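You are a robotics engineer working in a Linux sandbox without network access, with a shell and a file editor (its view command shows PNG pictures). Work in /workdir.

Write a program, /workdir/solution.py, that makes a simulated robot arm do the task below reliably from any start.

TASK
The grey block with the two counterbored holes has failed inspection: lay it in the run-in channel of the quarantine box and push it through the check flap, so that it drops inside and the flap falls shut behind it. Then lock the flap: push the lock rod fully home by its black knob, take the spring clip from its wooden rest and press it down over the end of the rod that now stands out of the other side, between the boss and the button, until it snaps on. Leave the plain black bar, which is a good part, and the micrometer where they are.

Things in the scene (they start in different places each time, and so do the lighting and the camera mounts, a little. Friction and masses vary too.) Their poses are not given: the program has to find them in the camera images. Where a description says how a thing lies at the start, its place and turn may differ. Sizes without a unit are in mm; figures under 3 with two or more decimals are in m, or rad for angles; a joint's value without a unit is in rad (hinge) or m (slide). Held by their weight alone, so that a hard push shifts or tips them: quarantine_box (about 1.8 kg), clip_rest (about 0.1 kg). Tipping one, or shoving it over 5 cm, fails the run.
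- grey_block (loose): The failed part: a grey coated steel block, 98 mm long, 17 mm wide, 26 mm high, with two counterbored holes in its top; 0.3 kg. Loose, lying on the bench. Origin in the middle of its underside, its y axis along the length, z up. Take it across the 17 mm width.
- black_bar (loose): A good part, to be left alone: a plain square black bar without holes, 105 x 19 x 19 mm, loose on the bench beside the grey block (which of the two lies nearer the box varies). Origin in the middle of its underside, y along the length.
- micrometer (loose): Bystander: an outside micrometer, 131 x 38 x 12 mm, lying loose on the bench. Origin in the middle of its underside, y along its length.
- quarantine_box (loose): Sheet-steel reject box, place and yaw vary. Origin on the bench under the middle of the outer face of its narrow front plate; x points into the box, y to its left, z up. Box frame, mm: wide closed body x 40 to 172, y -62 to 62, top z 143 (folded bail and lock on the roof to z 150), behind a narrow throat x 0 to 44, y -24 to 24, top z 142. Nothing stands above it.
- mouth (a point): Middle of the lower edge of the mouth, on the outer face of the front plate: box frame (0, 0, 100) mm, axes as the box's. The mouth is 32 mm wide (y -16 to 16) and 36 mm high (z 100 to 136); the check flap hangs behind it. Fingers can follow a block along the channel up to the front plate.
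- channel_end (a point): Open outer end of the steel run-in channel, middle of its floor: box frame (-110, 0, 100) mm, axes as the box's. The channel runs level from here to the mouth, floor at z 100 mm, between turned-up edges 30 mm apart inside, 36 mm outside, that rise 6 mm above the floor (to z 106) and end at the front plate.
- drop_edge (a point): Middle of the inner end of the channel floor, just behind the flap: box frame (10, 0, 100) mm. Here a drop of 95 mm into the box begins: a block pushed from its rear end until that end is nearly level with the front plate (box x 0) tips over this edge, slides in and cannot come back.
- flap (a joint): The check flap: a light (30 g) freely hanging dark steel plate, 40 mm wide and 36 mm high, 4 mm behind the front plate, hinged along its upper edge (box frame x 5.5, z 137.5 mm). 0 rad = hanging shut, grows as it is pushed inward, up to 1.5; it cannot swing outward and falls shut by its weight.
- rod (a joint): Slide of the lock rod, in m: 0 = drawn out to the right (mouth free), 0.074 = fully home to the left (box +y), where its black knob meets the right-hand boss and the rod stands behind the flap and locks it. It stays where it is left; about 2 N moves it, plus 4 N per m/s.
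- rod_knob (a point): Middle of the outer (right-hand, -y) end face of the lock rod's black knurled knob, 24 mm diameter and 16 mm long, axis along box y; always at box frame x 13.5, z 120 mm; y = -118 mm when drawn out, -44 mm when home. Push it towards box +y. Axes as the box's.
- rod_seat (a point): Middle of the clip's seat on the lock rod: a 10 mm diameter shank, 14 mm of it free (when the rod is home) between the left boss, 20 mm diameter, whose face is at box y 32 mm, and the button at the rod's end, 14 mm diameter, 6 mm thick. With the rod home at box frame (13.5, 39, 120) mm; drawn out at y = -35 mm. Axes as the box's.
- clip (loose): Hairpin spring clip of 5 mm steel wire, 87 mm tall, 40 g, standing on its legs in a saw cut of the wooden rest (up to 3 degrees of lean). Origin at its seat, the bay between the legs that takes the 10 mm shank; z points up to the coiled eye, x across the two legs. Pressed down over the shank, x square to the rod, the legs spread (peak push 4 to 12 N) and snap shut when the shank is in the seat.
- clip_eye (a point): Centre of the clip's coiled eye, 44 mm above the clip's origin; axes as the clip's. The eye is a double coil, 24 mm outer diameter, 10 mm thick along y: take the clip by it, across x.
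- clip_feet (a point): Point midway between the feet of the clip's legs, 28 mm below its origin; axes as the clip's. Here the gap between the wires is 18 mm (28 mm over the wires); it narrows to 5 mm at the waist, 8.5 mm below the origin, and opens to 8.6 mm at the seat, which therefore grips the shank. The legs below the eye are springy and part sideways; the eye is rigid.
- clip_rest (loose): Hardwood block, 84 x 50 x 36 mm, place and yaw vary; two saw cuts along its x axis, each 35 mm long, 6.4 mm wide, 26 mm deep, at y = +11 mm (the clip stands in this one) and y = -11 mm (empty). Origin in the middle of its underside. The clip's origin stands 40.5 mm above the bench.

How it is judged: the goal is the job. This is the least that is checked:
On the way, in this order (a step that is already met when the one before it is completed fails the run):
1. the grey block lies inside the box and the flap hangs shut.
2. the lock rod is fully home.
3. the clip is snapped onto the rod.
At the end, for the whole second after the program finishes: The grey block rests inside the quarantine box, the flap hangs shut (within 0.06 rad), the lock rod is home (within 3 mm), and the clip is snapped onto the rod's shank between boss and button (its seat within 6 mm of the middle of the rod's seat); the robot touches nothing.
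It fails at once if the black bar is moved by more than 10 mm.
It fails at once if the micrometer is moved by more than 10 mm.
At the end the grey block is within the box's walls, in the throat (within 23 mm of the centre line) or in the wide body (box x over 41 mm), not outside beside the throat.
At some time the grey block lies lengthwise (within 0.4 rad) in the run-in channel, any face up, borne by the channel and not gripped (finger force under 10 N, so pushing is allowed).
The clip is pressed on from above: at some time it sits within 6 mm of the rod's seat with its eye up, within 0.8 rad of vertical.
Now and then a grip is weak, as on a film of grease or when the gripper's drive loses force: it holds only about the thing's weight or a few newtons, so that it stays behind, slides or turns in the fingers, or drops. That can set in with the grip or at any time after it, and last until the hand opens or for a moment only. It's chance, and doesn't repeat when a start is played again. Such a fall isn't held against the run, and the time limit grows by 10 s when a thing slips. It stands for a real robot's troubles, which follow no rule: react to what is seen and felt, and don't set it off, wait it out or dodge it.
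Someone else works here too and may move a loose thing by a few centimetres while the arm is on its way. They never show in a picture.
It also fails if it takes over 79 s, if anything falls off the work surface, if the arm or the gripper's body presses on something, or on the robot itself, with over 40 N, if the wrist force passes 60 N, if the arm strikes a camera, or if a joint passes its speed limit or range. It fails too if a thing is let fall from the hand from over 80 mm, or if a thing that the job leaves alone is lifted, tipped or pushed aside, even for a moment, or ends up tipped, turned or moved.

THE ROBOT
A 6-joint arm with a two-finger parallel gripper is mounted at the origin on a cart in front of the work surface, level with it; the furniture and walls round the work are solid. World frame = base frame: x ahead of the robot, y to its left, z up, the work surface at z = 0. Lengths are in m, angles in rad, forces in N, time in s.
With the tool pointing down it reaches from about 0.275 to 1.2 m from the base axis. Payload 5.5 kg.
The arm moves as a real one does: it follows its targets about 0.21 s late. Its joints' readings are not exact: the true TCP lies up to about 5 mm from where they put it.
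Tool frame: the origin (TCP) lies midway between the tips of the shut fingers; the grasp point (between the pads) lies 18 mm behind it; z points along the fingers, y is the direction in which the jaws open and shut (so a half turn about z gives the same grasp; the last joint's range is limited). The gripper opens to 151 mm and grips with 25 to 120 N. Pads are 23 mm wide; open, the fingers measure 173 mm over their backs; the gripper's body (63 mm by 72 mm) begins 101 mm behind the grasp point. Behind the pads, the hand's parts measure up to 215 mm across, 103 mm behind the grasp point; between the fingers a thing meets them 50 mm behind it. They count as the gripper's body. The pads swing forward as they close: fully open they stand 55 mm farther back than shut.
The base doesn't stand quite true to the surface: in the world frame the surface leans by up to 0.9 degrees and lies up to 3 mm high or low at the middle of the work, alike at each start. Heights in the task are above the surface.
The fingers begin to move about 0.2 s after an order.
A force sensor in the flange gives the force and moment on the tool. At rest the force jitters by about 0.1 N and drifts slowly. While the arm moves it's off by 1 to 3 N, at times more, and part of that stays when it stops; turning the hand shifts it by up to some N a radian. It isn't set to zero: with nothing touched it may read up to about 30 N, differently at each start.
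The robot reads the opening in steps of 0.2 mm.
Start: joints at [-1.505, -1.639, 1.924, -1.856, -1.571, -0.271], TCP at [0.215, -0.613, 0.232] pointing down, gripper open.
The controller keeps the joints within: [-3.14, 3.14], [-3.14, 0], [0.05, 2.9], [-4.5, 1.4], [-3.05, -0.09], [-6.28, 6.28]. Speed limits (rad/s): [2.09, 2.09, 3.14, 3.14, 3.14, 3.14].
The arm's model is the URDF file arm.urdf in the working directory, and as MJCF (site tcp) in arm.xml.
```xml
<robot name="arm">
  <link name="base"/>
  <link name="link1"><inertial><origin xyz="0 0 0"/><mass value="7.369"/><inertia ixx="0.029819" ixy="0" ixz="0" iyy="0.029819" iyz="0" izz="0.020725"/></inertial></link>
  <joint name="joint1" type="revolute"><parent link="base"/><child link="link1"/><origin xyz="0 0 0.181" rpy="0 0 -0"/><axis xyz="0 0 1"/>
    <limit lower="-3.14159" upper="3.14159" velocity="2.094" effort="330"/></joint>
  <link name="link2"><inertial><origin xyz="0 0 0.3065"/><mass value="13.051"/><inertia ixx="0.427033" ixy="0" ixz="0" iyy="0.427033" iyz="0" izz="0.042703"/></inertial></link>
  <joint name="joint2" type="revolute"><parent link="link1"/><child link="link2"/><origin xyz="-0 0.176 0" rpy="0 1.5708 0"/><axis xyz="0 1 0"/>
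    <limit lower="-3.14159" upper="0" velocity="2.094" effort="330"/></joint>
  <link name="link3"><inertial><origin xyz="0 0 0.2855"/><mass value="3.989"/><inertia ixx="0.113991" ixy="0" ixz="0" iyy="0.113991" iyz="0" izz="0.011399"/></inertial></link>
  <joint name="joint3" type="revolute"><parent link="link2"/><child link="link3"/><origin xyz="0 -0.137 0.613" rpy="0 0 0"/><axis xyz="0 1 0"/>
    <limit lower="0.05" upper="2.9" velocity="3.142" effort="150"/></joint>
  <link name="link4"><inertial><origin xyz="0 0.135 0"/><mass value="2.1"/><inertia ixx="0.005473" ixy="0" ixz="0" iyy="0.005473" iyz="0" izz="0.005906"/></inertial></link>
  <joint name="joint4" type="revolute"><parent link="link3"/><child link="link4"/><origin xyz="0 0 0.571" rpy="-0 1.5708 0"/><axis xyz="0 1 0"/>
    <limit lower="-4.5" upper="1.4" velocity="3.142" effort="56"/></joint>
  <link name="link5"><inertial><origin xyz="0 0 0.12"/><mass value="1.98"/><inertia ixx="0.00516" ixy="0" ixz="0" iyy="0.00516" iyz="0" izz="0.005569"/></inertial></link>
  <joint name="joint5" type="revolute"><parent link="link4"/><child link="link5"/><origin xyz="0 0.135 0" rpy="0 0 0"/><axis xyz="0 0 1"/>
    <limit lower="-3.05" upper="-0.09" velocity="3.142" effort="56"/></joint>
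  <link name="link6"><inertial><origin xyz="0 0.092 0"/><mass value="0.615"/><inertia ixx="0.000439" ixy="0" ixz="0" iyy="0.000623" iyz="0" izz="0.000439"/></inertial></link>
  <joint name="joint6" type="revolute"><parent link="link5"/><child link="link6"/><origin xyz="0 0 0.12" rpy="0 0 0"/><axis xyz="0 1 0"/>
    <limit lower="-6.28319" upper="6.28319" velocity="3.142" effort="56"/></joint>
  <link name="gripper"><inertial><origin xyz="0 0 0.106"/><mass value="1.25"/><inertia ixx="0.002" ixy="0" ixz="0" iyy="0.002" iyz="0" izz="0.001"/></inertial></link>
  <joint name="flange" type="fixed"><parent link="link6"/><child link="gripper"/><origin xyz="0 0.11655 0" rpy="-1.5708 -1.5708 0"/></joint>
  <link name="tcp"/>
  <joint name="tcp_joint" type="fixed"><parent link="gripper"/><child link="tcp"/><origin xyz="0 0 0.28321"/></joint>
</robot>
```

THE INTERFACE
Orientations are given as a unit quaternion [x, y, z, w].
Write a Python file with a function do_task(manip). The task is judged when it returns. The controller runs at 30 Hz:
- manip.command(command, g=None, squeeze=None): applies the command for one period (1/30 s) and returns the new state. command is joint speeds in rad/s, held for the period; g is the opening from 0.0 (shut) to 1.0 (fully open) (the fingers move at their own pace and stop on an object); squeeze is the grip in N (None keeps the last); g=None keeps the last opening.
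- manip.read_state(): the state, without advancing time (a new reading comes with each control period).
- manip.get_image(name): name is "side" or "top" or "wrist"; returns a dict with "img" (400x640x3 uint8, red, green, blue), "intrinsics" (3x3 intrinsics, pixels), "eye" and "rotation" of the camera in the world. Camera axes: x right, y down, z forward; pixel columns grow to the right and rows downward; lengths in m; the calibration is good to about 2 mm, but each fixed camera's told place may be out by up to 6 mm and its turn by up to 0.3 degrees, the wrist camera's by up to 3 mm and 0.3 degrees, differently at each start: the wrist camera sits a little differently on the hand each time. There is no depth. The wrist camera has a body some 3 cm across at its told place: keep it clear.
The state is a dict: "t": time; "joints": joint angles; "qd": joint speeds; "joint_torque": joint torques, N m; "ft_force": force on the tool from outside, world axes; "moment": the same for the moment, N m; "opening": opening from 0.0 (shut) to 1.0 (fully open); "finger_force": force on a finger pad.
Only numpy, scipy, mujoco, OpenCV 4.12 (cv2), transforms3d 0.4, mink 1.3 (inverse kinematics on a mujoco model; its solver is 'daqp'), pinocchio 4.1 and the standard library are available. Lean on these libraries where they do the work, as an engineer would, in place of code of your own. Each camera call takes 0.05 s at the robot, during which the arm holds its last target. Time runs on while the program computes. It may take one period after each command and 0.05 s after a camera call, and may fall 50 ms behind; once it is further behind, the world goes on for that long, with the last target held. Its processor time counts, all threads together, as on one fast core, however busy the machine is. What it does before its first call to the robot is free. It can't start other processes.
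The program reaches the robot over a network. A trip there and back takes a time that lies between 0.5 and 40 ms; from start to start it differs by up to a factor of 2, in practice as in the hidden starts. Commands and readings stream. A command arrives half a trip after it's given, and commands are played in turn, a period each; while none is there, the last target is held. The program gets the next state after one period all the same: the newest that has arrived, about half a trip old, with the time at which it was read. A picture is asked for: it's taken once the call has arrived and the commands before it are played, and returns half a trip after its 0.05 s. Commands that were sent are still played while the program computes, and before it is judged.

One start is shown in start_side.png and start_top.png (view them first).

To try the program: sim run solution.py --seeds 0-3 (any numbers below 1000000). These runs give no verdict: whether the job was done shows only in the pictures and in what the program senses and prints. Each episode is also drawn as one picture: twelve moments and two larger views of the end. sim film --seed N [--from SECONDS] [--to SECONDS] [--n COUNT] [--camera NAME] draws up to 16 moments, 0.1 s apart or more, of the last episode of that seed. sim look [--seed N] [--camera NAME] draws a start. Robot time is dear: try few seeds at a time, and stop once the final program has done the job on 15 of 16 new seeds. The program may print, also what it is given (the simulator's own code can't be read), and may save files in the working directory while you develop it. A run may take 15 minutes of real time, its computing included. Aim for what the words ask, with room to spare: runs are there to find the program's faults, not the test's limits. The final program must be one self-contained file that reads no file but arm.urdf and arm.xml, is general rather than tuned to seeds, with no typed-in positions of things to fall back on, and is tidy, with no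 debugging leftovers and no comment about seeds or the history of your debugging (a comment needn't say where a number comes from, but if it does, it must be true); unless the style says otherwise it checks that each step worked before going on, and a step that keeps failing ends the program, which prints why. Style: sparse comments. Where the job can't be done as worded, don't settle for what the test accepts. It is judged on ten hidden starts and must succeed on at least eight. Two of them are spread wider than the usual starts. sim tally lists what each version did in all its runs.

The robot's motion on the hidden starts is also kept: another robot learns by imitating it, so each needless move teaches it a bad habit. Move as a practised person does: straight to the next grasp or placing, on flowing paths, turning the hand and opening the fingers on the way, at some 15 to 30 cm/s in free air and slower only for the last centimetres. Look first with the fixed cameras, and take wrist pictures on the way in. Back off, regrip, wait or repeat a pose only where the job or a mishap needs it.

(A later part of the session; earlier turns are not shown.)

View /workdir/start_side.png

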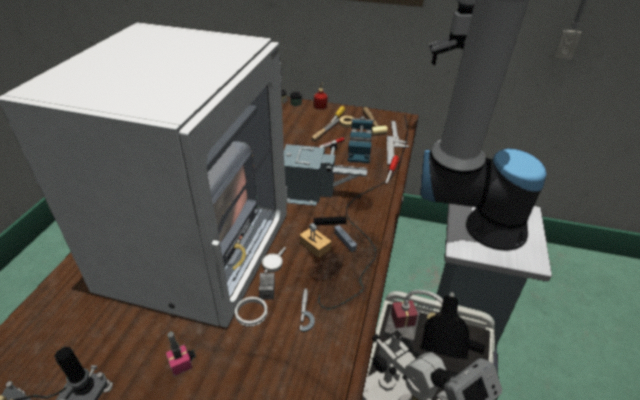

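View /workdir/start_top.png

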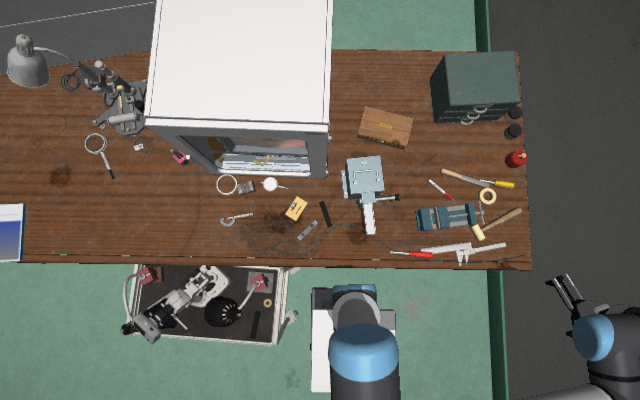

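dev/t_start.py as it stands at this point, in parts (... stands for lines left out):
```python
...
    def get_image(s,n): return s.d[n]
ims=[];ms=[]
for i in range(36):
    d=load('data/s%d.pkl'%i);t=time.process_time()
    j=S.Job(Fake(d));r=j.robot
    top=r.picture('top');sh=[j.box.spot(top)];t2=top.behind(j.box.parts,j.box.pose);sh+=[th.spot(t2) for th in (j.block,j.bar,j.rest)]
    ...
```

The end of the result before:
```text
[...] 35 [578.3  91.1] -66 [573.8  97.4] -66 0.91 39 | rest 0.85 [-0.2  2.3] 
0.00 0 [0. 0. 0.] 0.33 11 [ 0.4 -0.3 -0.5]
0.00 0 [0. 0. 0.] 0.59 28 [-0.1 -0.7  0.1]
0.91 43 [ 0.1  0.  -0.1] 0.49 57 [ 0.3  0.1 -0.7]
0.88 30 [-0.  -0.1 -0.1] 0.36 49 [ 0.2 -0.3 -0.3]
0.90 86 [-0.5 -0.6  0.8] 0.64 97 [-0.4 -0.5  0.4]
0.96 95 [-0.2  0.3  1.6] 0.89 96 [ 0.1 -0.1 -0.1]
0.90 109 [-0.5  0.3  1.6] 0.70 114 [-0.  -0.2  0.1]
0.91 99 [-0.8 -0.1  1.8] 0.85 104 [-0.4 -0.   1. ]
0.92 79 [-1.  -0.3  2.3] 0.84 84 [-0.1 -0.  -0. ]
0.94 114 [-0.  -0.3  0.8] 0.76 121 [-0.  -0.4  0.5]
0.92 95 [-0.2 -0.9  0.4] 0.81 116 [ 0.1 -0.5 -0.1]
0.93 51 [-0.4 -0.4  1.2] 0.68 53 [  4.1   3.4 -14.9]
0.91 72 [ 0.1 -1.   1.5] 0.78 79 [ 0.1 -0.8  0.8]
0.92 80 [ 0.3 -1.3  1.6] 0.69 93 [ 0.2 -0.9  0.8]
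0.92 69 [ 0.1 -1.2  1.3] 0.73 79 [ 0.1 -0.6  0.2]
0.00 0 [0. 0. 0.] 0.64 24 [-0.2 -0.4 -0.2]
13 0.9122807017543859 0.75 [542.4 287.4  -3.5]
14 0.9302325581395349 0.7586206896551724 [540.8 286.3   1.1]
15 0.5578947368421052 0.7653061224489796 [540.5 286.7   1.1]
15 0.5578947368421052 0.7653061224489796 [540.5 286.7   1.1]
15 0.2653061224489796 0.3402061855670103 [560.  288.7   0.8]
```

```bash
cd /workdir; python3 - <<'E'
s=open('solution.py').read()
s=s.replace('''TIME_LIMIT = 79
TRIES = 4

WORK_AREA = (0.32, 0.72), (-0.25, 0.55)
CABINET = (660, 1200), (105, 600), (0, 650)
''','''FLANGE_TO_TCP = 0.283
MOST_ELBOW = 2.76                   # folded further, the wrist nears the shoulder
UP = np.array([0, 0, 1])
TRIES = 4

WORK_AREA = (0.32, 0.70), (-0.22, 0.55)
''')
s=s.replace('''def wrap(angle):''','''def distance(A, B):
    return np.linalg.norm(A[:3, 3] - B[:3, 3])


def raised(T, mm):
    return at(z=mm) @ T


def wrap(angle):''')
s=s.replace("np.linalg.inv(","inv(").replace("import numpy as np\n","import numpy as np\nfrom numpy.linalg import inv, norm\n").replace("np.linalg.norm(","norm(")
s=s.replace('''KNOB = at(13.5, -118, 120)
SEAT = at(13.5, 39, 120)
EYE_HEIGHT, EYE_WIDTH = 44, 24
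FINGER_HALF_WIDTH, FINGER_THICKNESS = 11.5, 10.5
''','''SEAT = at(13.5, 39, 120)
EYE, EYE_WIDTH = at(z=44), 24
SNAP_DEPTH = 10.5                   # from the hardest point of the push to the seat
PAD_HALF_WIDTH = 11.5
''')
a=s.index("REST_TOP =");b=s.index("# Rough solids")
s=s[:a]+'''REST_TOP = [cuboid((-42.2, 42.2), (-25.2, 25.2), (36,))]

# The clip's frame is kept at its eye, where it is held and about which it can turn.
LEG = np.array([(9.5, 0), (5.2, -34), (6.8, -44), (5, -52.5), (11.5, -72)])
CLIP = [np.vstack([drum(0, (-y, y), 0, r) for y, r in ((2.5, 12), (4.3, 11.3), (5, 9.5))])]
CLIP += [wire(a * (side, 1), b * (side, 1)) for a, b in zip(LEG, LEG[1:]) for side in (1, -1)]
CLIP_TOP = CLIP[:5]
STANDING = at(0, 11, 40.5) @ EYE
LYING = frame((0, -30 * MM, 5 * MM), (np.radians(88), 0, 0))

'''+s[b:]
s=s.replace('''(-18, 18), (0, 97))]
''','''(-18, 18), (0, 97))]
CABINET = [cuboid((660, 1200), (105, 600), (0, 650))]
''')
s=s.replace('''def finger_place(opening):
    """Half the gap and how far the pads have swung back, in mm."""
    half = opening / MM / 2
    return half, 80 - np.sqrt(80 ** 2 - (half + 0.5) ** 2)


def hand_shape(opening):
    half, back = finger_place(opening)
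''','''def hand_shape(opening):
    half = opening / MM / 2
    back = 80 - np.sqrt(80 ** 2 - (half + 0.5) ** 2)
''')
s=s.replace("180:400:30","180:460:35")
s=s.replace("half + 38, 44, 44, 38, 48))","half + 38, 42, 42, 38, 50))").replace("32, 32, 48))","32, 32, 50))")
a=s.index("class Thing:")
s=s[:a]+'''class Thing:
    """Something that lies on the bench, followed from picture to picture."""

    def __init__(self, name, parts, look, yaws, good):
        self.name, self.parts, self.look, self.yaws, self.good = name, parts, look, yaws, good
        self.pose = self.covariance = None

    def fit(self, view, T, covariance):
        grain = ((3, 2), 1.5) if view.hand is None else ((9, 4, 3), 3)
        return Fit(view, self.parts, self.look, T, covariance, *grain)

    def find(self, view, area, floor, yaws=None, count=4):
        starts = search(view, self.parts, self.look, area, floor, self.yaws if yaws is None else yaws, count)
        return max((self.fit(view, T, spread(10, 10, 2, 0.5, 0.5, 8)) for T in starts), key=lambda f: f.share)

    def spot(self, view, area=WORK_AREA, floor=0):
        """Look all over the area for a rough pose; returns whether the thing was seen."""
        fit = self.find(view, area, floor)
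        if fit.share >= 0.9 * self.good:
            self.pose = frame((*fit.pose[:2, 3], floor), (0, 0, heading(fit.pose)))
            self.covariance = spread(10, 10, 3, 0.5, 0.5, 5)
        return fit.share >= 0.9 * self.good

    def follow(self, view):
        """Update from a wrist picture, also if the thing has been moved; returns whether it was seen."""
        fit = self.fit(view, self.pose, self.covariance + spread(1.5, 1.5, 0.4, 0.1, 0.1, 0.7))
        if fit.share < self.good:
            yaws = heading(self.pose) + np.arange(-4, 5) * (self.yaws[1] - self.yaws[0])
            other = self.find(view, around(self.pose, 0.07), self.pose[2, 3], yaws, 2)
            if other.share > max(fit.share + 0.1, 0.8 * self.good) and other.count > 30:
                fit = other
        seen = fit.share > 0.7 * self.good and fit.count > 30
        if seen:
            self.pose, self.covariance = fit.pose, fit.covariance
        return seen


def refit_held(view, parts, look, in_hand, covariance, slips, spacing):
    """Where a held thing is in the hand, trying the slips if it has moved; None if it is not made out."""
    best = Fit(view, parts, look, view.hand @ in_hand, covariance, spacing=spacing)
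    if best.count < 25:
        return in_hand
    for slip in slips:
        if best.share > 0.75:
            break
        fit = Fit(view, parts, look, view.hand @ slip @ in_hand, covariance, spacing=spacing)
        if fit.count >= 25 and fit.share > best.share + 0.1:
            best = fit
    return inv(view.hand) @ best.pose if best.share > 0.5 else None


# ---------------------------------------------------------------- the arm

class Robot:
    def __init__(self, manip):
        self.manip = manip
        self.model = mujoco.MjModel.from_xml_path("arm.xml")
        self.data = mujoco.MjData(self.model)
        self.state = manip.read_state()
        self.target = np.array(self.state["joints"])
        self.hand = self.kinematics(self.target)
        self.goal = coordinates(self.hand, 0)
        self.recent = deque([self.goal] * SMOOTHING, SMOOTHING)
        self.bias = np.array([self.state["ft_force"], self.state["moment"]]) @ self.hand[:3, :3]
        self.forces, self.load = deque([np.zeros(3)], 8), 0
        self.width, self.squeeze, self.firmness, self.held = FULL_OPENING, 25, 25, None
        self.told_mount, self.mount = self.find_camera_mount()

    def kinematics(self, joints):
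        self.data.qpos[:] = joints
        mujoco.mj_kinematics(self.model, self.data)
        T = np.eye(4)
        T[:3, :3], T[:3, 3] = self.data.site_xmat[0].reshape(3, 3), self.data.site_xpos[0]
        return T

    def solve(self, T):
        """Joint angles for the hand pose T, or None if it is out of range."""
        joints, J = self.target.copy(), np.zeros((6, 6))
        for _ in range(25):
            now = self.kinematics(joints)
            error = np.r_[T[:3, 3] - now[:3, 3], Rotation.from_matrix(T[:3, :3] @ now[:3, :3].T).as_rotvec()]
            if norm(error) < 1e-5:
                low, high = self.model.jnt_range.T
                return joints if np.all((joints > low + 0.03) & (joints < high - 0.03)) else None
            mujoco.mj_comPos(self.model, self.data)
            mujoco.mj_jacSite(self.model, self.data, J[:3], J[3:], 0)
            change = np.linalg.solve(J, error)
            joints += change / max(1, 2 * np.abs(change).max())
        return None

    def reaches(self, T):
        joints = self.solve(T)
        return joints is not None and joints[2] < MOST_ELBOW

    @property
    def opening(self):
        return self.state["opening"] * FULL_OPENING

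    @property
    def aim(self):
        return hand_frame(self.goal)

    def picture(self, name):
        shot = self.manip.get_image(name)
        return View(shot["img"], shot["intrinsics"],
                    frame(shot["eye"], Rotation.from_quat(shot["rotation"]).as_rotvec()))

    def find_camera_mount(self):
        """The wrist camera's told and true place on the hand, from the open fingertips in its picture."""
        view = self.picture("wrist")
        told = view.pose = inv(self.hand) @ view.pose
        ends = at(z=-55)
        tips = [cuboid((-11.4, 11.4), (75.6 * side, 85.7 * side), (-60, 0)) for side in (1, -1)]
        view.hidden[int(view.project(apply(ends, (-PAD_HALF_WIDTH * MM, 0, 0)))[1]):] = 1
        fit = Fit(view, tips, dark, ends, spread(3, 3, 3, 0.02, 0.02, 0.4), (14, 7, 3, 3), 1.5)
        if fit.share < 0.5:
            raise Failed("the fingertips are not seen by the wrist camera")
        return told, ends @ inv(fit.pose) @ told

    def look(self):
        view = self.picture("wrist")
        view.hand = view.pose @ inv(self.told_mount)
        view.pose = view.hand @ self.mount
        return view.behind(hand_shape(self.opening), view.hand)

    def step(self):
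        self.recent.append(self.goal)
        joints = self.solve(hand_frame(np.mean(self.recent, axis=0)))
        if joints is None:
            raise Failed("the way leads out of the arm's range")
        speeds = (joints - self.target) * RATE
        speeds /= max(1, np.abs(speeds / JOINT_SPEEDS).max())
        self.target = self.target + speeds / RATE
        self.squeeze = min(self.firmness, self.squeeze + 5)
        self.state = self.manip.command(speeds, g=self.width / FULL_OPENING, squeeze=self.squeeze)
        self.hand = self.kinematics(self.state["joints"])
        force, moment = [self.state["ft_force"], self.state["moment"]] - self.bias @ self.hand[:3, :3].T
        # Across the fingers the moment tells a force on their tips with far less noise.
        axis = self.hand[:3, 2]
        self.forces.append(axis * (force @ axis) + np.cross(moment, axis) / FLANGE_TO_TCP)
        self.load = norm(force)

    def halt(self):
        self.goal = coordinates(self.hand, self.goal[3])
        self.recent.extend([self.goal] * SMOOTHING)

    def run(self, goals, until=None):
        """Follow the goals, one per period; returns whether until() cut that short."""
        most = max(28, self.load + 5)
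        for self.goal in goals:
            self.step()
            if until and until():
                self.halt()
                return True
            if self.load > most:
                self.halt()
                raise Mishap("the hand met something in its way")
            if self.held and self.opening < 0.45 * self.held:
                self.held = None
                self.goal = np.mean(self.recent, axis=0)
                raise Mishap("it slipped out of the fingers")
        return False

    def move(self, T, speed=FAST, until=None):
        """Head for T. Returns while the arm is still under way, so that the next move blends in."""
        return self.run(line(self.goal, T, speed), until)

    def arrive(self, within=0.5 * MM, until=None):
        def staying():
            for _ in range(RATE):
                if norm(self.hand[:3, 3] - self.goal[:3]) < within:
                    return
                yield self.goal
        return self.run(staying(), until)

    def wait(self, periods):
        self.run([self.goal] * periods)

    def resistance(self, direction):
        """A gauge of the force against the direction of travel, zeroed now."""
        zero = np.mean(self.forces, axis=0)
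        return lambda: (zero - self.forces[-1]) @ direction

    def feel(self, direction, newtons):
        gauge = self.resistance(direction)
        return lambda: gauge() > newtons

    def set_fingers(self, mm):
        self.width, self.firmness, self.held = mm * MM, 25, None

    def release(self, mm):
        self.set_fingers(mm)
        for _ in range(RATE):
            self.wait(1)
            if self.opening > self.width - 7 * MM and self.state["finger_force"] < 1:
                return

    def grip(self, mm, squeeze):
        """Close gently, so as not to press the thing on its support; the squeeze builds up with the lift."""
        self.set_fingers(mm + 3)
        self.wait(2)
        for _ in range(2 * RATE):
            if self.state["finger_force"] > 10 or self.opening < 0.5 * mm * MM:
                break
            self.width = max(0, self.width - 1.5 * MM)
            self.wait(1)
            if self.width == 0 and abs(self.opening / MM - mm) < 2:
                break
        if abs(self.opening / MM - mm) > 5:
            raise Mishap(f"the fingers closed to {self.opening / MM:.0f} mm, not {mm} mm")
        self.width, self.firmness, self.held = 0, squeeze, mm * MM


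# ---------------------------------------------------------------- the job

def attempt(what, step, recover):
    for count in range(TRIES):
        try:
            if count:
                recover()
            return step()
        except Mishap as mishap:
            print(f"{what}: {mishap}")
    raise Failed(f"{what} went wrong {TRIES} times")


class Job:
    def __init__(self, manip):
        self.robot = Robot(manip)
        half_turn = np.radians(np.arange(-90, 90, 7.5))
        self.section = BLOCK_SECTIONS[0]
        self.box = Thing("quarantine box", BOX_SHELL + ROD, steel, np.arange(-0.72, 0.73, 0.06), 0.7)
        self.block = Thing("grey block", block_shape(*self.section), grey, half_turn, 0.8)
        self.bar = Thing("black bar", BAR, black, half_turn, 0.7)
        self.rest = Thing("clip rest", REST_TOP, timber, half_turn, 0.65)
        self.fallen_clip = Thing("clip", [apply(LYING, p) for p in CLIP], steel, np.radians(np.arange(0, 360, 8)), 0.7)
        self.block_rear = None      # box x of the block's rear end, once it lies in the channel
        self.clip = None            # pose of the clip while it waits to be taken
        self.clip_in_hand = None

    def run(self):
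        self.survey()
        attempt("Posting the grey block", self.post_block, self.recover_block)
        attempt("Pushing the lock rod", self.push_rod, self.leave_knob)
        attempt("Fitting the clip", self.fit_clip, self.recover_clip)
        print("Done: the block is in the box, the rod is home and the clip is on.")

    def survey(self):
        top = self.robot.picture("top")
        if not self.box.spot(top):
            raise Failed("the quarantine box is not seen")
        top = self.past_box(top)
        if not self.rest.spot(top):
            raise Failed("the clip rest is not seen")
        self.bar.spot(top)
        if not (self.block.spot(top) or self.spot_block_under_channel()):
            raise Failed("the grey block is not seen")

    def spot_block_under_channel(self):
        return self.block.spot(self.past_box(self.robot.picture("side")), around(self.box.pose @ at(-70), 0.09))

    def past_box(self, view):
        return view.behind(self.box.parts, self.box.pose)

    def on_box(self, x, y, z, lean=0):
        """Hand pose in the box's frame, its camera facing the mouth."""
        return self.box.pose @ at(x, y, z) @ pointing_down(np.pi, lean)

    # ------------------------------------------------------------ finding a way

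    def solids(self):
        things = (self.box, BOX_SOLIDS), (self.bar, BAR), (self.rest, REST_SOLIDS)
        return [(np.eye(4), CABINET)] + [(thing.pose, solid) for thing, solid in things if thing.pose is not None]

    def way_clearance(self, poses, points):
        """Clearance of points on the hand as it passes through the poses, cutting corners as the arm does."""
        way = coordinates(poses[0], self.robot.goal[3])[None]
        for T in poses[1:]:
            way = np.r_[way, line(way[-1], T, 0.18)]
        way = np.pad(way, ((SMOOTHING, SMOOTHING), (0, 0)), "edge")
        way = uniform_filter1d(way, 2 * SMOOTHING - 1, axis=0, mode="nearest")
        return clearance(np.vstack([apply(hand_frame(c), points) for c in way[5::3]]), self.solids())

    def way_out(self, start, points, onward):
        """Poses that lead from start, sideways first if something is overhead, along one of onward(lifted)."""
        enough = min(12 * MM, 0.8 * clearance(apply(start, points), self.solids()))
        slides = [(0, 0, 45)] + [(d * np.cos(a), d * np.sin(a), 25) for d in (20, 40, 65, 90)
                                 for a in heading(self.box.pose) + np.radians((180, 135, 90, 225, 270))]
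        best = 0, None
        for slide in slides:
            lifted = at(*slide) @ start
            if clearance(apply(lifted, points), self.solids()) <= best[0] or not self.robot.reaches(lifted):
                continue
            for rest_of_way in onward(lifted):
                way = [lifted, *rest_of_way]
                room = self.way_clearance([start, *way], points)
                if room > enough:
                    return way
                best = max(best, (room, way), key=lambda b: b[0])
        if best[1] is None:
            raise Failed("there is no free way for the hand")
        return best[1]

    def way_up(self, start, opening, height):
        return self.way_out(start, hand_skin(opening * MM),
                            lambda lifted: [[raised(lifted, max(0, height - lifted[2, 3] / MM))]])

    def approach(self, stations, see):
        """Pass through stations(), looking at each; a station that has shifted much is taken again."""
        index, way = 0, stations()
        for _ in range(10):
            self.robot.move(*way[index])
            seen = see(self.robot.look())
            before, way = way[index][0], stations()
            turned = norm(Rotation.from_matrix(before[:3, :3].T @ way[index][0][:3, :3]).as_rotvec())
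            if turned > 0.3:
                index = 0
            elif distance(before, way[index][0]) < (25 if index == 0 else 8) * MM:
                index += 1
            if index == len(way):
                return seen
        return False

    def close_in(self, T, speed=0.07):
        touch = self.robot.feel(-UP, 8)
        if self.robot.move(T, speed, touch) or self.robot.arrive(3 * MM, touch):
            raise Mishap("the fingers came down on something")

    def rise_and_look(self, height, opening):
        robot = self.robot
        robot.set_fingers(max(robot.opening / MM, 30))
        for T in self.way_up(robot.aim, robot.width / MM, height):
            robot.move(T, 0.18)
        robot.set_fingers(opening)
        robot.arrive(5 * MM)
        return robot.look()

    # ------------------------------------------------------------ the block

    def channel_place(self, in_hand):
        """Box x at which a block held like this can be laid down, or None."""
        skin = hand_skin((self.section[0] + 14) * MM)
        for x in (-58, -70, -82, -92):
            hand = self.box.pose @ at(x, 0, CHANNEL_FLOOR) @ inv(in_hand)
            solids = [(self.box.pose, BOX_SOLIDS[:2]), (np.eye(4), CABINET)]
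            if clearance(apply(hand, skin), solids) > 7 * MM:
                return x if self.robot.reaches(self.box.pose @ at(x - 14, 0, CHANNEL_FLOOR) @ inv(in_hand)) else None
        return None

    def choose_block_grasp(self, present):
        """The plainest grasp with room for the hand, as (end, offset, lean); near the box it holds an end or leans."""
        skin = hand_skin((self.section[0] + 14) * MM)
        options = {}
        for option in itertools.product((0, np.pi), (0, 14, 28, 41, -14, -28, -41), np.radians(range(-45, 46, 15))):
            end, offset, lean = option
            yaw = heading(self.block.pose) + end + np.pi
            turning = abs(wrap(yaw - self.robot.goal[3])) + abs(wrap(yaw - heading(self.box.pose) - np.pi))
            if offset * lean >= 0:
                options[option] = 0.4 * turning + (offset / 26) ** 2 + 3 * abs(lean) - 1.5 * (option == present)
        best = np.inf, None
        for option in sorted(options, key=options.get):
            if options[option] > best[0]:
                break
            hand = self.block_grasp(*option)
            room = clearance(apply(hand, skin), self.solids())
            cost = options[option] + 0.6 * max(0, 12 - room / MM)
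            if room > 3 * MM and cost < best[0] and self.robot.reaches(at(-25) @ hand):
                if self.channel_place(inv(self.hold(*option[1:]))) is not None:
                    best = cost, option
        if best[1] is None:
            raise Failed("there is no room to grasp the grey block")
        return best[1]

    def hold(self, offset, lean):
        """Hand pose in the block's frame, high enough for the tips to clear the channel's edges."""
        return at(-offset, 0, 9 + PAD_HALF_WIDTH * abs(np.sin(lean))) @ pointing_down(np.pi, lean)

    def block_grasp(self, end, offset, lean):
        return self.block.pose @ at(yaw=end) @ self.hold(offset, lean)

    def pick_block(self):
        robot, block = self.robot, self.block
        width = self.section[0]
        option = None

        def stations():
            nonlocal option
            option = self.choose_block_grasp(option)
            grasp = self.block_grasp(*option)
            low, high = self.way_up(grasp, width + 14, 170)
            if distance(robot.hand, grasp) < 0.11 and first_try_over:
                high = raised(low, 45)
            return [(high, FAST), (raised(low, 25), 0.16), (low, NEAR), (raised(grasp, 22), 0.08)]

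        def see(view):
            self.box.follow(view)
            view = self.past_box(view)
            if self.bar.pose is not None and distance(self.bar.pose, block.pose) < 0.1:
                self.bar.follow(view)
            return block.follow(view)

        first_try_over = False
        entry = stations()[0][0]
        robot.set_fingers(width + 14)
        if robot.hand[2, 3] > 0.2 and distance(robot.hand, entry) > 0.3:
            over_channel = hand_frame(0.2 * robot.goal + 0.8 * coordinates(entry, robot.goal[3]))
            over_channel[:3, 3] = apply(self.box.pose, MM * np.array([-60, -10, 215]))
            robot.move(over_channel)
            see(robot.look())
        if not self.approach(stations, see):
            raise Mishap("it is not where it was last seen")
        self.close_in(self.block_grasp(*option))
        robot.grip(width, 60 + abs(option[1]))
        return inv(self.hold(*option[1:]))

    def lay_block(self, in_hand):
        robot = self.robot
        width, height = self.section
        x = self.channel_place(in_hand)

        def laid(back, z):
            return self.box.pose @ at(x - back, 0, CHANNEL_FLOOR + z) @ inv(in_hand)

        def arcs(lifted):
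            first, last = coordinates(lifted, 0), coordinates(laid(14, 32), heading(lifted))
            for share, extra in (0.5, 0), (0.2, 10), (0, 10), (0, 45):
                apex = first + share * (last - first)
                apex[2] = last[2] + (5 + extra) * MM
                yield hand_frame(apex), laid(14, 32 + extra / 2)

        def see(view):
            nonlocal in_hand, x
            self.box.follow(view.behind(self.block.parts, view.hand @ in_hand))
            slips = [frame((0, 0, 5 * MM), (0, turn, 0)) for turn in np.radians((0, 15, -15, 30, -30))]
            now = refit_held(self.past_box(view), self.block.parts, grey, in_hand, spread(4, 0.3, 3, 0.3, 4, 0.3), slips, 3)
            if now is None or self.channel_place(now) is None:
                raise Mishap("it has turned in the fingers")
            in_hand, x = now, self.channel_place(now)

        skin = np.r_[hand_skin(width * MM),
                     apply(in_hand, cuboid(np.linspace(-49, 49, 9), (-width / 2, width / 2), (0, height)))]
        lifted, apex, hover = self.way_out(robot.aim, skin, arcs)
        lift = hover[2, 3] / MM - laid(14, 0)[2, 3] / MM
        self.put_back = lifted
        robot.move(lifted, 0.15)
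        robot.move(apex, 0.22)
        see(robot.look())
        robot.move(laid(14, lift), 0.2)
        see(robot.look())
        robot.move(laid(0, 14), NEAR)
        touch = robot.feel(-UP, 3.5)
        for z, speed in (3, 0.04), (-4, 0.012):
            if robot.move(laid(0, z), speed, touch):
                break
        else:
            robot.arrive(until=touch)
        gap = (inv(laid(0, 0)) @ robot.hand)[:3, 3]
        if norm(gap) > 9 * MM:
            raise Mishap("it does not go down into the channel")
        robot.move(raised(robot.aim, 0.4))
        robot.release(width + 14)
        self.block_rear = x - BLOCK_LENGTH / 2

    def push_block(self):
        """Slide the open fingers off the block's rear end, shut them and push it through the flap."""
        robot = self.robot
        tip, start = CHANNEL_FLOOR + 10.5, self.block_rear - PAD_HALF_WIDTH - 13
        robot.move(self.on_box(start, 0, tip + 2), 0.15)
        robot.arrive(16 * MM)
        robot.set_fingers(0)
        robot.move(self.on_box(start + 8, 0, tip), 0.03)
        gauge, felt = robot.resistance(self.box.pose[:3, 0]), []

        def stuck():
            felt.append(gauge())
            return felt[-1] > 8 or robot.opening > 5 * MM and len(felt) > 8

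        if robot.move(self.on_box(-32, 0, tip), NEAR, stuck):
            raise Mishap("it sticks in the channel")
        robot.move(self.on_box(-PAD_HALF_WIDTH - 2, 0, tip), 0.05, stuck) or robot.arrive(1.5 * MM, stuck)
        return np.percentile(felt, 80) > 0.3

    def flap_shut(self, view):
        """Whether the dark flap, and nothing else, fills the mouth."""
        def shade(points):
            uv = view.project(apply(self.box.pose, points))[None]
            free = sample(view.hidden, uv, 1)[0] == 0
            return sample(view.img, uv)[0, free, 1]

        flap = shade(cuboid((4,), np.linspace(-8, 8, 5), np.linspace(105, 119, 5)))
        plate = shade(cuboid((0,), (-21, -20, 20, 21), np.linspace(112, 132, 6)))
        return len(flap) > 8 and len(plate) > 4 and np.percentile(flap, 80) < 0.75 * np.median(plate)

    def post_block(self):
        robot = self.robot
        if self.block_rear is None:
            self.lay_block(self.pick_block())
        if not self.push_block():
            self.block_rear = None
            raise Mishap("it was not felt in the channel")
        robot.move(self.on_box(-34, -22, 121), 0.14)
        robot.move(self.on_box(-26, -146, 117), 0.2)
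        robot.move(self.on_box(13.5, -150, 114), 0.14)
        view = robot.look()
        self.box.follow(view)
        if not self.flap_shut(view):
            raise Mishap("the flap does not hang shut")

    def recover_block(self):
        """Get the hand free and find out where the block is now."""
        robot = self.robot
        if robot.held:
            self.set_block_down()
        lost_at = robot.hand
        view = self.rise_and_look(min(lost_at[2, 3] / MM + 60, 200), 60)
        if self.respot_block(view, around(lost_at, 0.06)):
            return
        for T in self.way_up(robot.aim, 60, 200):
            robot.move(T)
        robot.set_fingers(FULL_OPENING / MM)
        for y in (90, -70):
            robot.move(self.on_box(-20, y, 230))
            robot.arrive(5 * MM)
            if self.respot_block(robot.look(), around(robot.hand, 0.2)):
                return
        if self.block.spot(self.past_box(robot.picture("top"))) or self.spot_block_under_channel():
            self.block_rear = None
            return
        self.block_rear = -150
        robot.set_fingers(0)
        robot.move(self.on_box(-175, 0, 150))

    def respot_block(self, view, area):
        self.box.follow(view)
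        view = self.past_box(view)
        floor, best = self.block.pose[2, 3], (0.9 * self.block.good, None, None)
        for section in BLOCK_SECTIONS:
            self.block.parts = block_shape(*section)
            fit = self.block.find(view, area, floor)
            if fit.share > best[0] and fit.count > 30:
                best = fit.share, section, fit
        if best[1]:
            self.section, self.block.pose, self.block.covariance = best[1], best[2].pose, best[2].covariance
            self.block_rear = None
        self.block.parts = block_shape(*self.section)
        return best[1] is not None

    def set_block_down(self):
        robot = self.robot
        if robot.hand[2, 3] > 0.1:
            robot.move(raised(robot.aim, 30), NEAR)
        over = self.put_back.copy()
        over[2, 3] = robot.goal[2]
        robot.move(over, 0.15)
        robot.arrive(5 * MM)
        touch = robot.feel(-UP, 5)
        over[2, 3] = self.block.pose[2, 3] + 8 * MM
        robot.move(over, 0.03, touch) or robot.arrive(until=touch)
        robot.release(self.section[0] + 14)

    # ------------------------------------------------------------ the rod

    def rod_travel(self, view):
        """How far the rod is in, in mm, from its button; None if that is not seen near home."""
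        home = self.box.pose @ at(y=ROD_TRAVEL)
        fit = Fit(view.behind(BOX_SHELL, self.box.pose), ROD[2:], steel, home,
                  spread(0.7, 6, 0.3, 0.05, 0.05, 0.05), spacing=1.5)
        return ROD_TRAVEL + (inv(home) @ fit.pose)[1, 3] / MM if fit.share > 0.6 else None

    def push_rod(self):
        robot = self.robot
        across = self.box.pose[:3, 1]
        robot.move(self.on_box(13.5, -134, 114), 0.07)
        jammed = robot.feel(across, 9)
        if robot.move(self.on_box(13.5, -61, 114), 0.09, jammed):
            raise Mishap("it jams")
        robot.run(line(robot.goal, self.on_box(13.5, -58.5, 114), 0.014), jammed)
        stop = robot.feel(across, 1.8)
        robot.move(self.on_box(13.5, -48.5, 114), 0.014, stop) or robot.arrive(until=stop)
        view = robot.look()
        self.box.parts = BOX_SHELL + [apply(at(y=ROD_TRAVEL), p) for p in ROD]
        self.box.follow(view)
        travel = self.rod_travel(view)
        if travel is None or travel < ROD_TRAVEL - 2:
            raise Mishap("it is not home")
        robot.move(self.on_box(13.5, -64, 126), NEAR)
        robot.move(self.on_box(8, -66, 190), 0.2)

    def leave_knob(self):
        self.robot.move(self.on_box(13.5, -140, 114), 0.15)
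        self.box.follow(self.robot.look())

    # ------------------------------------------------------------ the clip

    def see_standing_clip(self, view):
        self.rest.follow(view.behind(CLIP_TOP, self.rest.pose @ STANDING))
        self.clip = self.rest.pose @ STANDING
        for turn in (0, np.pi):
            rest = self.rest.pose @ at(yaw=turn)
            fit = Fit(view, CLIP_TOP, steel, rest @ STANDING, spread(3, 2, 0.5, 2, 3, 1.5), spacing=2)
            if fit.share > 0.55 and fit.count > 25:
                self.rest.pose, self.clip = rest, fit.pose
                return True
        return False

    def standing_grasp(self):
        """Hand pose on the eye, turned or tipped a little if the cabinet is near."""
        skin = hand_skin(40 * MM)
        eye = frame(self.clip[:3, 3], (0, 0, heading(self.rest.pose)))

        def cost(hand):
            room = clearance(apply(hand, skin), [(np.eye(4), CABINET), (self.box.pose, BOX_SOLIDS)])
            turning = abs(wrap(heading(hand) - heading(self.box.pose) + np.pi / 2))
            return 0.5 * turning + 100 * (1 + hand[2, 2]) + 0.4 * max(0, 15 - room / MM)

        return min((eye @ pointing_down(yaw, 0, roll) @ at(z=11) for yaw in (-np.pi / 2, np.pi / 2)
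                    for roll in (0, 0.13, -0.13)), key=cost)

    def pick_standing_clip(self):
        robot = self.robot
        self.clip = self.rest.pose @ STANDING
        robot.set_fingers(40)

        def stations():
            grasp = self.standing_grasp()
            return [(raised(grasp, z), speed) for z, speed in ((110, FAST), (60, 0.16), (26, NEAR))]

        if not self.approach(stations, self.see_standing_clip):
            raise Mishap("it is not seen in its rest")
        grasp = self.standing_grasp()
        self.close_in(grasp)
        robot.grip(EYE_WIDTH, 60)
        robot.move(raised(grasp, 50), 0.12)
        return inv(grasp) @ self.clip

    def lying_grasp(self):
        """Hand pose slanting onto the eye of a fallen clip, so that it can be turned upright afterwards."""
        skin = hand_skin(36 * MM)
        for slant, side in itertools.product(np.radians((45, 35, 25, 15)), (1, -1)):
            hand = pointing_down(-side * np.pi / 2, side * slant)
            corner = hand[:3, :3] @ (side * PAD_HALF_WIDTH * MM, 0, 0)
            hand[:3, 3] = LYING[:3, 3] * (1, 1, 0) - corner + (0, 2 * MM, 0)
            hand = self.fallen_clip.pose @ hand
            if clearance(apply(hand, skin), self.solids()) > 4 * MM and self.robot.reaches(at(-15) @ hand):
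                return hand
        raise Failed("there is no room to grasp the fallen clip")

    def pick_fallen_clip(self):
        robot = self.robot
        robot.set_fingers(36)

        def stations():
            grasp = self.lying_grasp()
            low, high = self.way_up(grasp, 36, 140)
            return [(high, FAST), (low, 0.14), (raised(grasp, 20), 0.07)]

        if not self.approach(stations, lambda view: self.fallen_clip.follow(self.past_box(view))):
            raise Mishap("it is not where it was last seen")
        grasp = self.lying_grasp()
        robot.move(raised(grasp, 4), 0.05)
        touch = robot.feel(-UP, 3)
        robot.move(raised(grasp, -6), 0.01, touch) or robot.arrive(until=touch)
        robot.move(raised(robot.aim, 1.3), 0.02)
        robot.grip(EYE_WIDTH, 80)
        in_hand = inv(robot.aim) @ self.fallen_clip.pose @ LYING
        for T in self.way_up(robot.aim, EYE_WIDTH, 170):
            robot.move(T, 0.16)
        return in_hand

    def seated(self, y, z):
        """Hand pose that holds the clip upright, this far from its seat on the rod."""
        return self.box.pose @ SEAT @ at(0, y, z) @ EYE @ inv(self.clip_in_hand)

    def see_held_clip(self, view):
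        seen = self.box.follow(view.behind(CLIP, view.hand @ self.clip_in_hand))
        slips = [self.clip_in_hand @ frame((0, 0, z * MM), (np.radians(turn), 0, 0)) @ inv(self.clip_in_hand)
                 for z, turn in itertools.product((0, -9, 12), (0, 12, -12))][1:]
        now = refit_held(self.past_box(view), CLIP, steel, self.clip_in_hand, spread(0.4, 1.2, 3, 4, 4, 1.5), slips, 2)
        if now is not None:
            self.clip_in_hand = now
        return seen and now is not None

    def press_clip(self):
        """Press until the push peaks and gives way, then on to the seat; returns whether it snapped."""
        robot = self.robot
        robot.move(self.seated(0, 25), 0.05)
        gauge, pushes, heights = robot.resistance(-UP), [], []
        level = self.seated(0, 0)[2, 3]

        def snap_height():
            push = uniform_filter1d(np.array(pushes), 3, mode="nearest")
            peak = push.argmax()
            if len(push) > peak + 2 and push[peak] > 2.2 and push[-2] < 0.55 * push[peak]:
                return heights[peak]
            return None

        def descent():
            yield from line(robot.goal, self.seated(0, 0), 0.02)
            yield from [robot.goal] * 10

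        for goal in descent():
            robot.run([goal])
            pushes.append(gauge())
            heights.append((robot.hand[2, 3] - level) / MM)
            if pushes[-1] > 17 or heights[-1] > 23 and pushes[-1] > 6:
                robot.halt()
                return False
            if snap_height() is not None and heights[-1] < 18:
                robot.move(self.seated(0, snap_height() - SNAP_DEPTH), 0.02)
                robot.arrive(1.2 * MM)
                return True
        return False

    def fit_clip(self):
        robot = self.robot
        if not robot.held:
            in_hand = self.pick_standing_clip() if self.fallen_clip.pose is None else self.pick_fallen_clip()
            camera_on_left = (inv(in_hand) @ robot.mount)[1, 3] > 0
            self.clip_in_hand = in_hand @ at(yaw=np.pi * camera_on_left)
            robot.move(self.seated(60, 62))
            self.see_held_clip(robot.look())
        if not self.approach(lambda: [(self.seated(0, 54), 0.16), (self.seated(0, 43), 0.06)], self.see_held_clip):
            raise Mishap("the clip and the rod are not both seen")
        if not self.press_clip():
            raise Mishap("it did not snap on")
        robot.release(36)
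        robot.move(raised(robot.aim, 55), 0.15)
        robot.arrive(4 * MM)
        if not self.clip_on_rod(robot.look()):
            raise Mishap("it is not seen on the rod")

    def clip_on_rod(self, view):
        seat = self.box.pose @ SEAT
        self.box.follow(view.behind(CLIP, seat @ EYE))
        seat = self.box.pose @ SEAT
        upper = [apply(EYE, p) for p in CLIP_TOP]
        fit = Fit(self.past_box(view), upper, steel, seat, spread(0.5, 2, 1.5, 4, 12, 2), spacing=2)
        return fit.share > 0.55 and distance(fit.pose, seat) < 5 * MM

    def recover_clip(self):
        robot = self.robot
        if robot.held:
            return self.regrip_clip()
        lost_at = robot.hand
        view = self.rise_and_look(190, 90)
        self.fallen_clip.pose = None
        if distance(lost_at, self.rest.pose) < 0.16 and self.see_standing_clip(view):
            return
        self.box.follow(view)
        for floor in (0, 36 * MM):
            area = around(self.rest.pose, 0.04) if floor else around(lost_at, 0.16)
            if self.fallen_clip.spot(self.past_box(view), area, self.rest.pose[2, 3] + floor):
                return
        raise Failed("the clip has fallen and is not seen")

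    def regrip_clip(self):
        robot = self.robot
        robot.move(self.seated(0, 54), 0.06)


def do_task(manip):
    try:
        Job(manip).run()
    except Failed as reason:
        print(f"Stopped: {reason}.")
'''
s=s.replace('''            if distance(robot.hand, grasp) < 0.11 and first_try_over:
                high = raised(low, 45)
''','').replace("        first_try_over = False\n","")
s=s.replace("def drum(","def drum(")
open('solution.py','w').write(s)
E
cat > dev/t_start.py <<'E'
import sys,os,time; sys.path.insert(0,'/workdir'); os.chdir('/workdir')
from util import *
import solution as S
np.set_printoptions(precision=0,suppress=True,linewidth=200)
class Fake:
    def __init__(s,d): s.d=d
    def read_state(s): return s.d['state']
    def get_image(s,n): return s.d[n]
for i in range(36):
    d=load('data/s%d.pkl'%i);t=time.process_time()
    j=S.Job(Fake(d));r=j.robot
    try:
        j.survey();t=time.process_time()-t;t1=time.process_time()
        o=j.choose_block_grasp(None);g=j.block_grasp(*o);w=j.way_up(g,31,170);t1=time.process_time()-t1
        j.clip=j.rest.pose@S.STANDING;c=S.coordinates(j.standing_grasp(),-1.5)
        print(i,'%.2f %.3f'%(t,t1),'off %d lean %.0f yaw %.0f'%(o[1],np.degrees(o[2]),np.degrees(S.heading(g))),'room %.0f'%(1e3*S.clearance(S.apply(g,S.hand_skin(.031)),j.solids())),'slide',(w[0]-g)[:3,3]*1e3,'x',j.channel_place(np.linalg.inv(j.hold(*o[1:]))),'clip',c[:2]*1e3,np.degrees(c[3:]), j.bar.pose is None)
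    except S.Failed as e: print(i,e)
E
OMP_NUM_THREADS=1 python3 dev/t_start.py; dev/go.sh 0 1 3
```

```text
0 0.56 0.006 off 0 lean 0 yaw -119 room 57 slide [ 0.  0. 45.] x -58 clip [539. 296.] [-84.   0.   0.] False
1 0.54 0.006 off 0 lean 0 yaw -147 room 30 slide [ 0.  0. 45.] x -58 clip [502. 326.] [-82.   0.   0.] False
2 0.54 0.006 off 0 lean 0 yaw -100 room 113 slide [ 0.  0. 45.] x -58 clip [512. 428.] [-98.   0.   0.] False
3 0.55 0.013 off -14 lean -15 yaw -119 room 9 slide [ 0.  0. 45.] x -58 clip [446. 370.] [-88.   0.   0.] False
4 0.53 0.006 off 0 lean 0 yaw -145 room 33 slide [ 0.  0. 45.] x -58 clip [461. 418.] [-95.   0.   0.] False
5 0.54 0.006 off 0 lean 0 yaw 175 room 37 slide [ 0.  0. 45.] x -58 clip [438. 312.] [-89.   0.   0.] False
6 0.54 0.007 off 0 lean 0 yaw 147 room 47 slide [ 0.  0. 45.] x -58 clip [486. 420.] [-94.   0.   0.] False
7 0.54 0.005 off 0 lean 0 yaw 179 room 76 slide [ 0.  0. 45.] x -58 clip [436. 381.] [-77.   0.   0.] False
8 0.53 0.019 off 14 lean 30 yaw -74 room 13 slide [-25. -31.  25.] x -58 clip [566. 215.] [-100.    0.    0.] False
9 0.52 0.006 off 0 lean 0 yaw -176 room 75 slide [ 0.  0. 45.] x -58 clip [441. 455.] [-75.   0.   0.] False
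10 0.53 0.005 off 0 lean 0 yaw -40 room 42 slide [ 0.  0. 45.] x -58 clip [460. 392.] [-85.   0.   0.] False
11 0.57 0.023 off 28 lean 30 yaw -145 room 14 slide [-39.   8.  25.] x -58 clip [531. 269.] [-96.   0.   0.] False
12 0.54 0.006 off 0 lean 0 yaw -164 room 96 slide [ 0.  0. 45.] x -58 clip [439. 418.] [-75.   0.   0.] False
13 0.55 0.006 off 0 lean 0 yaw -159 room 31 slide [ 0.  0. 45.] x -58 clip [472. 288.] [-115.    0.    0.] False
14 0.55 0.005 off 0 lean 0 yaw -71 room 54 slide [ 0.  0. 45.] x -58 clip [516. 228.] [-80.   0.   0.] False
15 0.56 0.005 off 0 lean 0 yaw -109 room 28 slide [ 0.  0. 45.] x -58 clip [482. 193.] [-93.   0.   0.] False
16 0.53 0.008 off 0 lean -15 yaw -54 room 25 slide [ 0.  0. 45.] x -58 clip [433. 220.] [-90.   0.   0.] False
17 0.52 0.006 off 0 lean 0 yaw -157 room 121 slide [ 0.  0. 45.] x -58 clip [406. 416.] [-94.   0.   0.] False
18 0.52 0.005 off 0 lean 0 yaw -42 room 50 slide [ 0.  0. 45.] x -58 clip [463. 303.] [-76.   0.   0.] False
19 0.53 0.014 off -14 lean -30 yaw -71 room 13 slide [-11.  16.  25.] x -58 clip [417. 418.] [-77.   0.   0.] False
20 0.52 0.005 off 0 lean 0 yaw -78 room 41 slide [ 0.  0. 45.] x -58 clip [445. 301.] [-76.   0.   0.] False
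21 0.52 0.016 off 28 lean 30 yaw 155 room 19 slide [ 0.  0. 45.] x -58 clip [491. 380.] [-120.    0.    0.] False
22 0.51 0.005 off 0 lean 0 yaw -108 room 43 slide [ 0.  0. 45.] x -58 clip [445. 269.] [-87.   0.   0.] False
23 0.55 0.006 off 0 lean 0 yaw -92 room 100 slide [ 0.  0. 45.] x -58 clip [434. 324.] [-107.    0.    0.] False
24 0.53 0.006 off 0 lean 0 yaw -45 room 58 slide [ 0.  0. 45.] x -58 clip [457. 415.] [-111.    0.    0.] False
25 0.54 0.005 off 0 lean 0 yaw -79 room 32 slide [ 0.  0. 45.] x -58 clip [369. 207.] [-91.   0.   0.] False
26 0.54 0.005 off 0 lean 0 yaw -167 room 47 slide [ 0.  0. 45.] x -58 clip [578. 253.] [-108.    0.    0.] False
27 0.53 0.006 off 0 lean 0 yaw -159 room 86 slide [ 0.  0. 45.] x -58 clip [421. 451.] [-93.   0.   0.] False
28 0.55 0.006 off 0 lean 0 yaw -111 room 29 slide [ 0.  0. 45.] x -58 clip [425. 309.] [-52.   0.  -0.] False
29 0.55 0.006 off 0 lean 0 yaw -103 room 68 slide [ 0.  0. 45.] x -58 clip [380. 311.] [-66.   0.   0.] False
30 0.55 0.006 off 0 lean 0 yaw -180 room 68 slide [ 0.  0. 45.] x -58 clip [479. 292.] [-120.    0.    0.] False
31 0.54 0.006 off 0 lean 0 yaw -157 room 16 slide [ 0.  0. 45.] x -58 clip [489. 178.] [-132.    0.    0.] False
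32 0.55 0.015 off -28 lean 0 yaw -159 room 14 slide [-13.  15.  25.] x -58 clip [470. 385.] [-88.   0.   0.] False
33 0.52 0.006 off 0 lean 0 yaw -152 room 29 slide [ 0.  0. 45.] x -58 clip [443. 259.] [-86.   0.   0.] False
34 0.53 0.006 off 0 lean 0 yaw -132 room 55 slide [ 0.  0. 45.] x -58 clip [502. 278.] [-80.   0.   0.] False
35 0.54 0.006 off 0 lean 0 yaw -66 room 25 slide [ 0.  0. 45.] x -58 clip [368. 373.] [-63.   0.   0.] False
seed 0: ran (34.99 s, 1.49 s of it while the program computed)
  peaks (forces smoothed over 0.04 s; joint_speed as a share of its limit): {'wrist_N': 13.73, 'joint_speed': 0.32}
  printed:
    Posting the grey block: the flap does not hang shut
    Posting the grey block: it is not where it was last seen
    Posting the grey block: it is not where it was last seen
    Posting the grey block: it is not where it was last seen
    Stopped: Posting the grey block went wrong 4 times.
seed 0 drawn, picture: /workdir/pics/film_43_0.png
seed 1: ran (36.0 s, 1.82 s of it while the program computed)
  peaks (forces smoothed over 0.04 s; joint_speed as a share of its limit): {'wrist_N': 9.54, 'joint_speed': 0.33}
  printed:
    Posting the grey block: the flap does not hang shut
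    Posting the grey block: it was not felt in the channel
    Posting the grey block: it was not felt in the channel
    Posting the grey block: it was not felt in the channel
    Stopped: Posting the grey block went wrong 4 times.
seed 1 drawn, picture: /workdir/pics/film_44_1.png
seed 3: ran (18.11 s, 0.92 s of it while the program computed)
  peaks (forces smoothed over 0.04 s; joint_speed as a share of its limit): {'wrist_N': 18.67, 'joint_speed': 0.34}; upsets: ['grey_block was moved 25 mm at 2.7 s']
  printed:
    Posting the grey block: the flap does not hang shut
    Stopped: there is no room to grasp the grey block.
seed 3 drawn, picture: /workdir/pics/film_45_3.png
```

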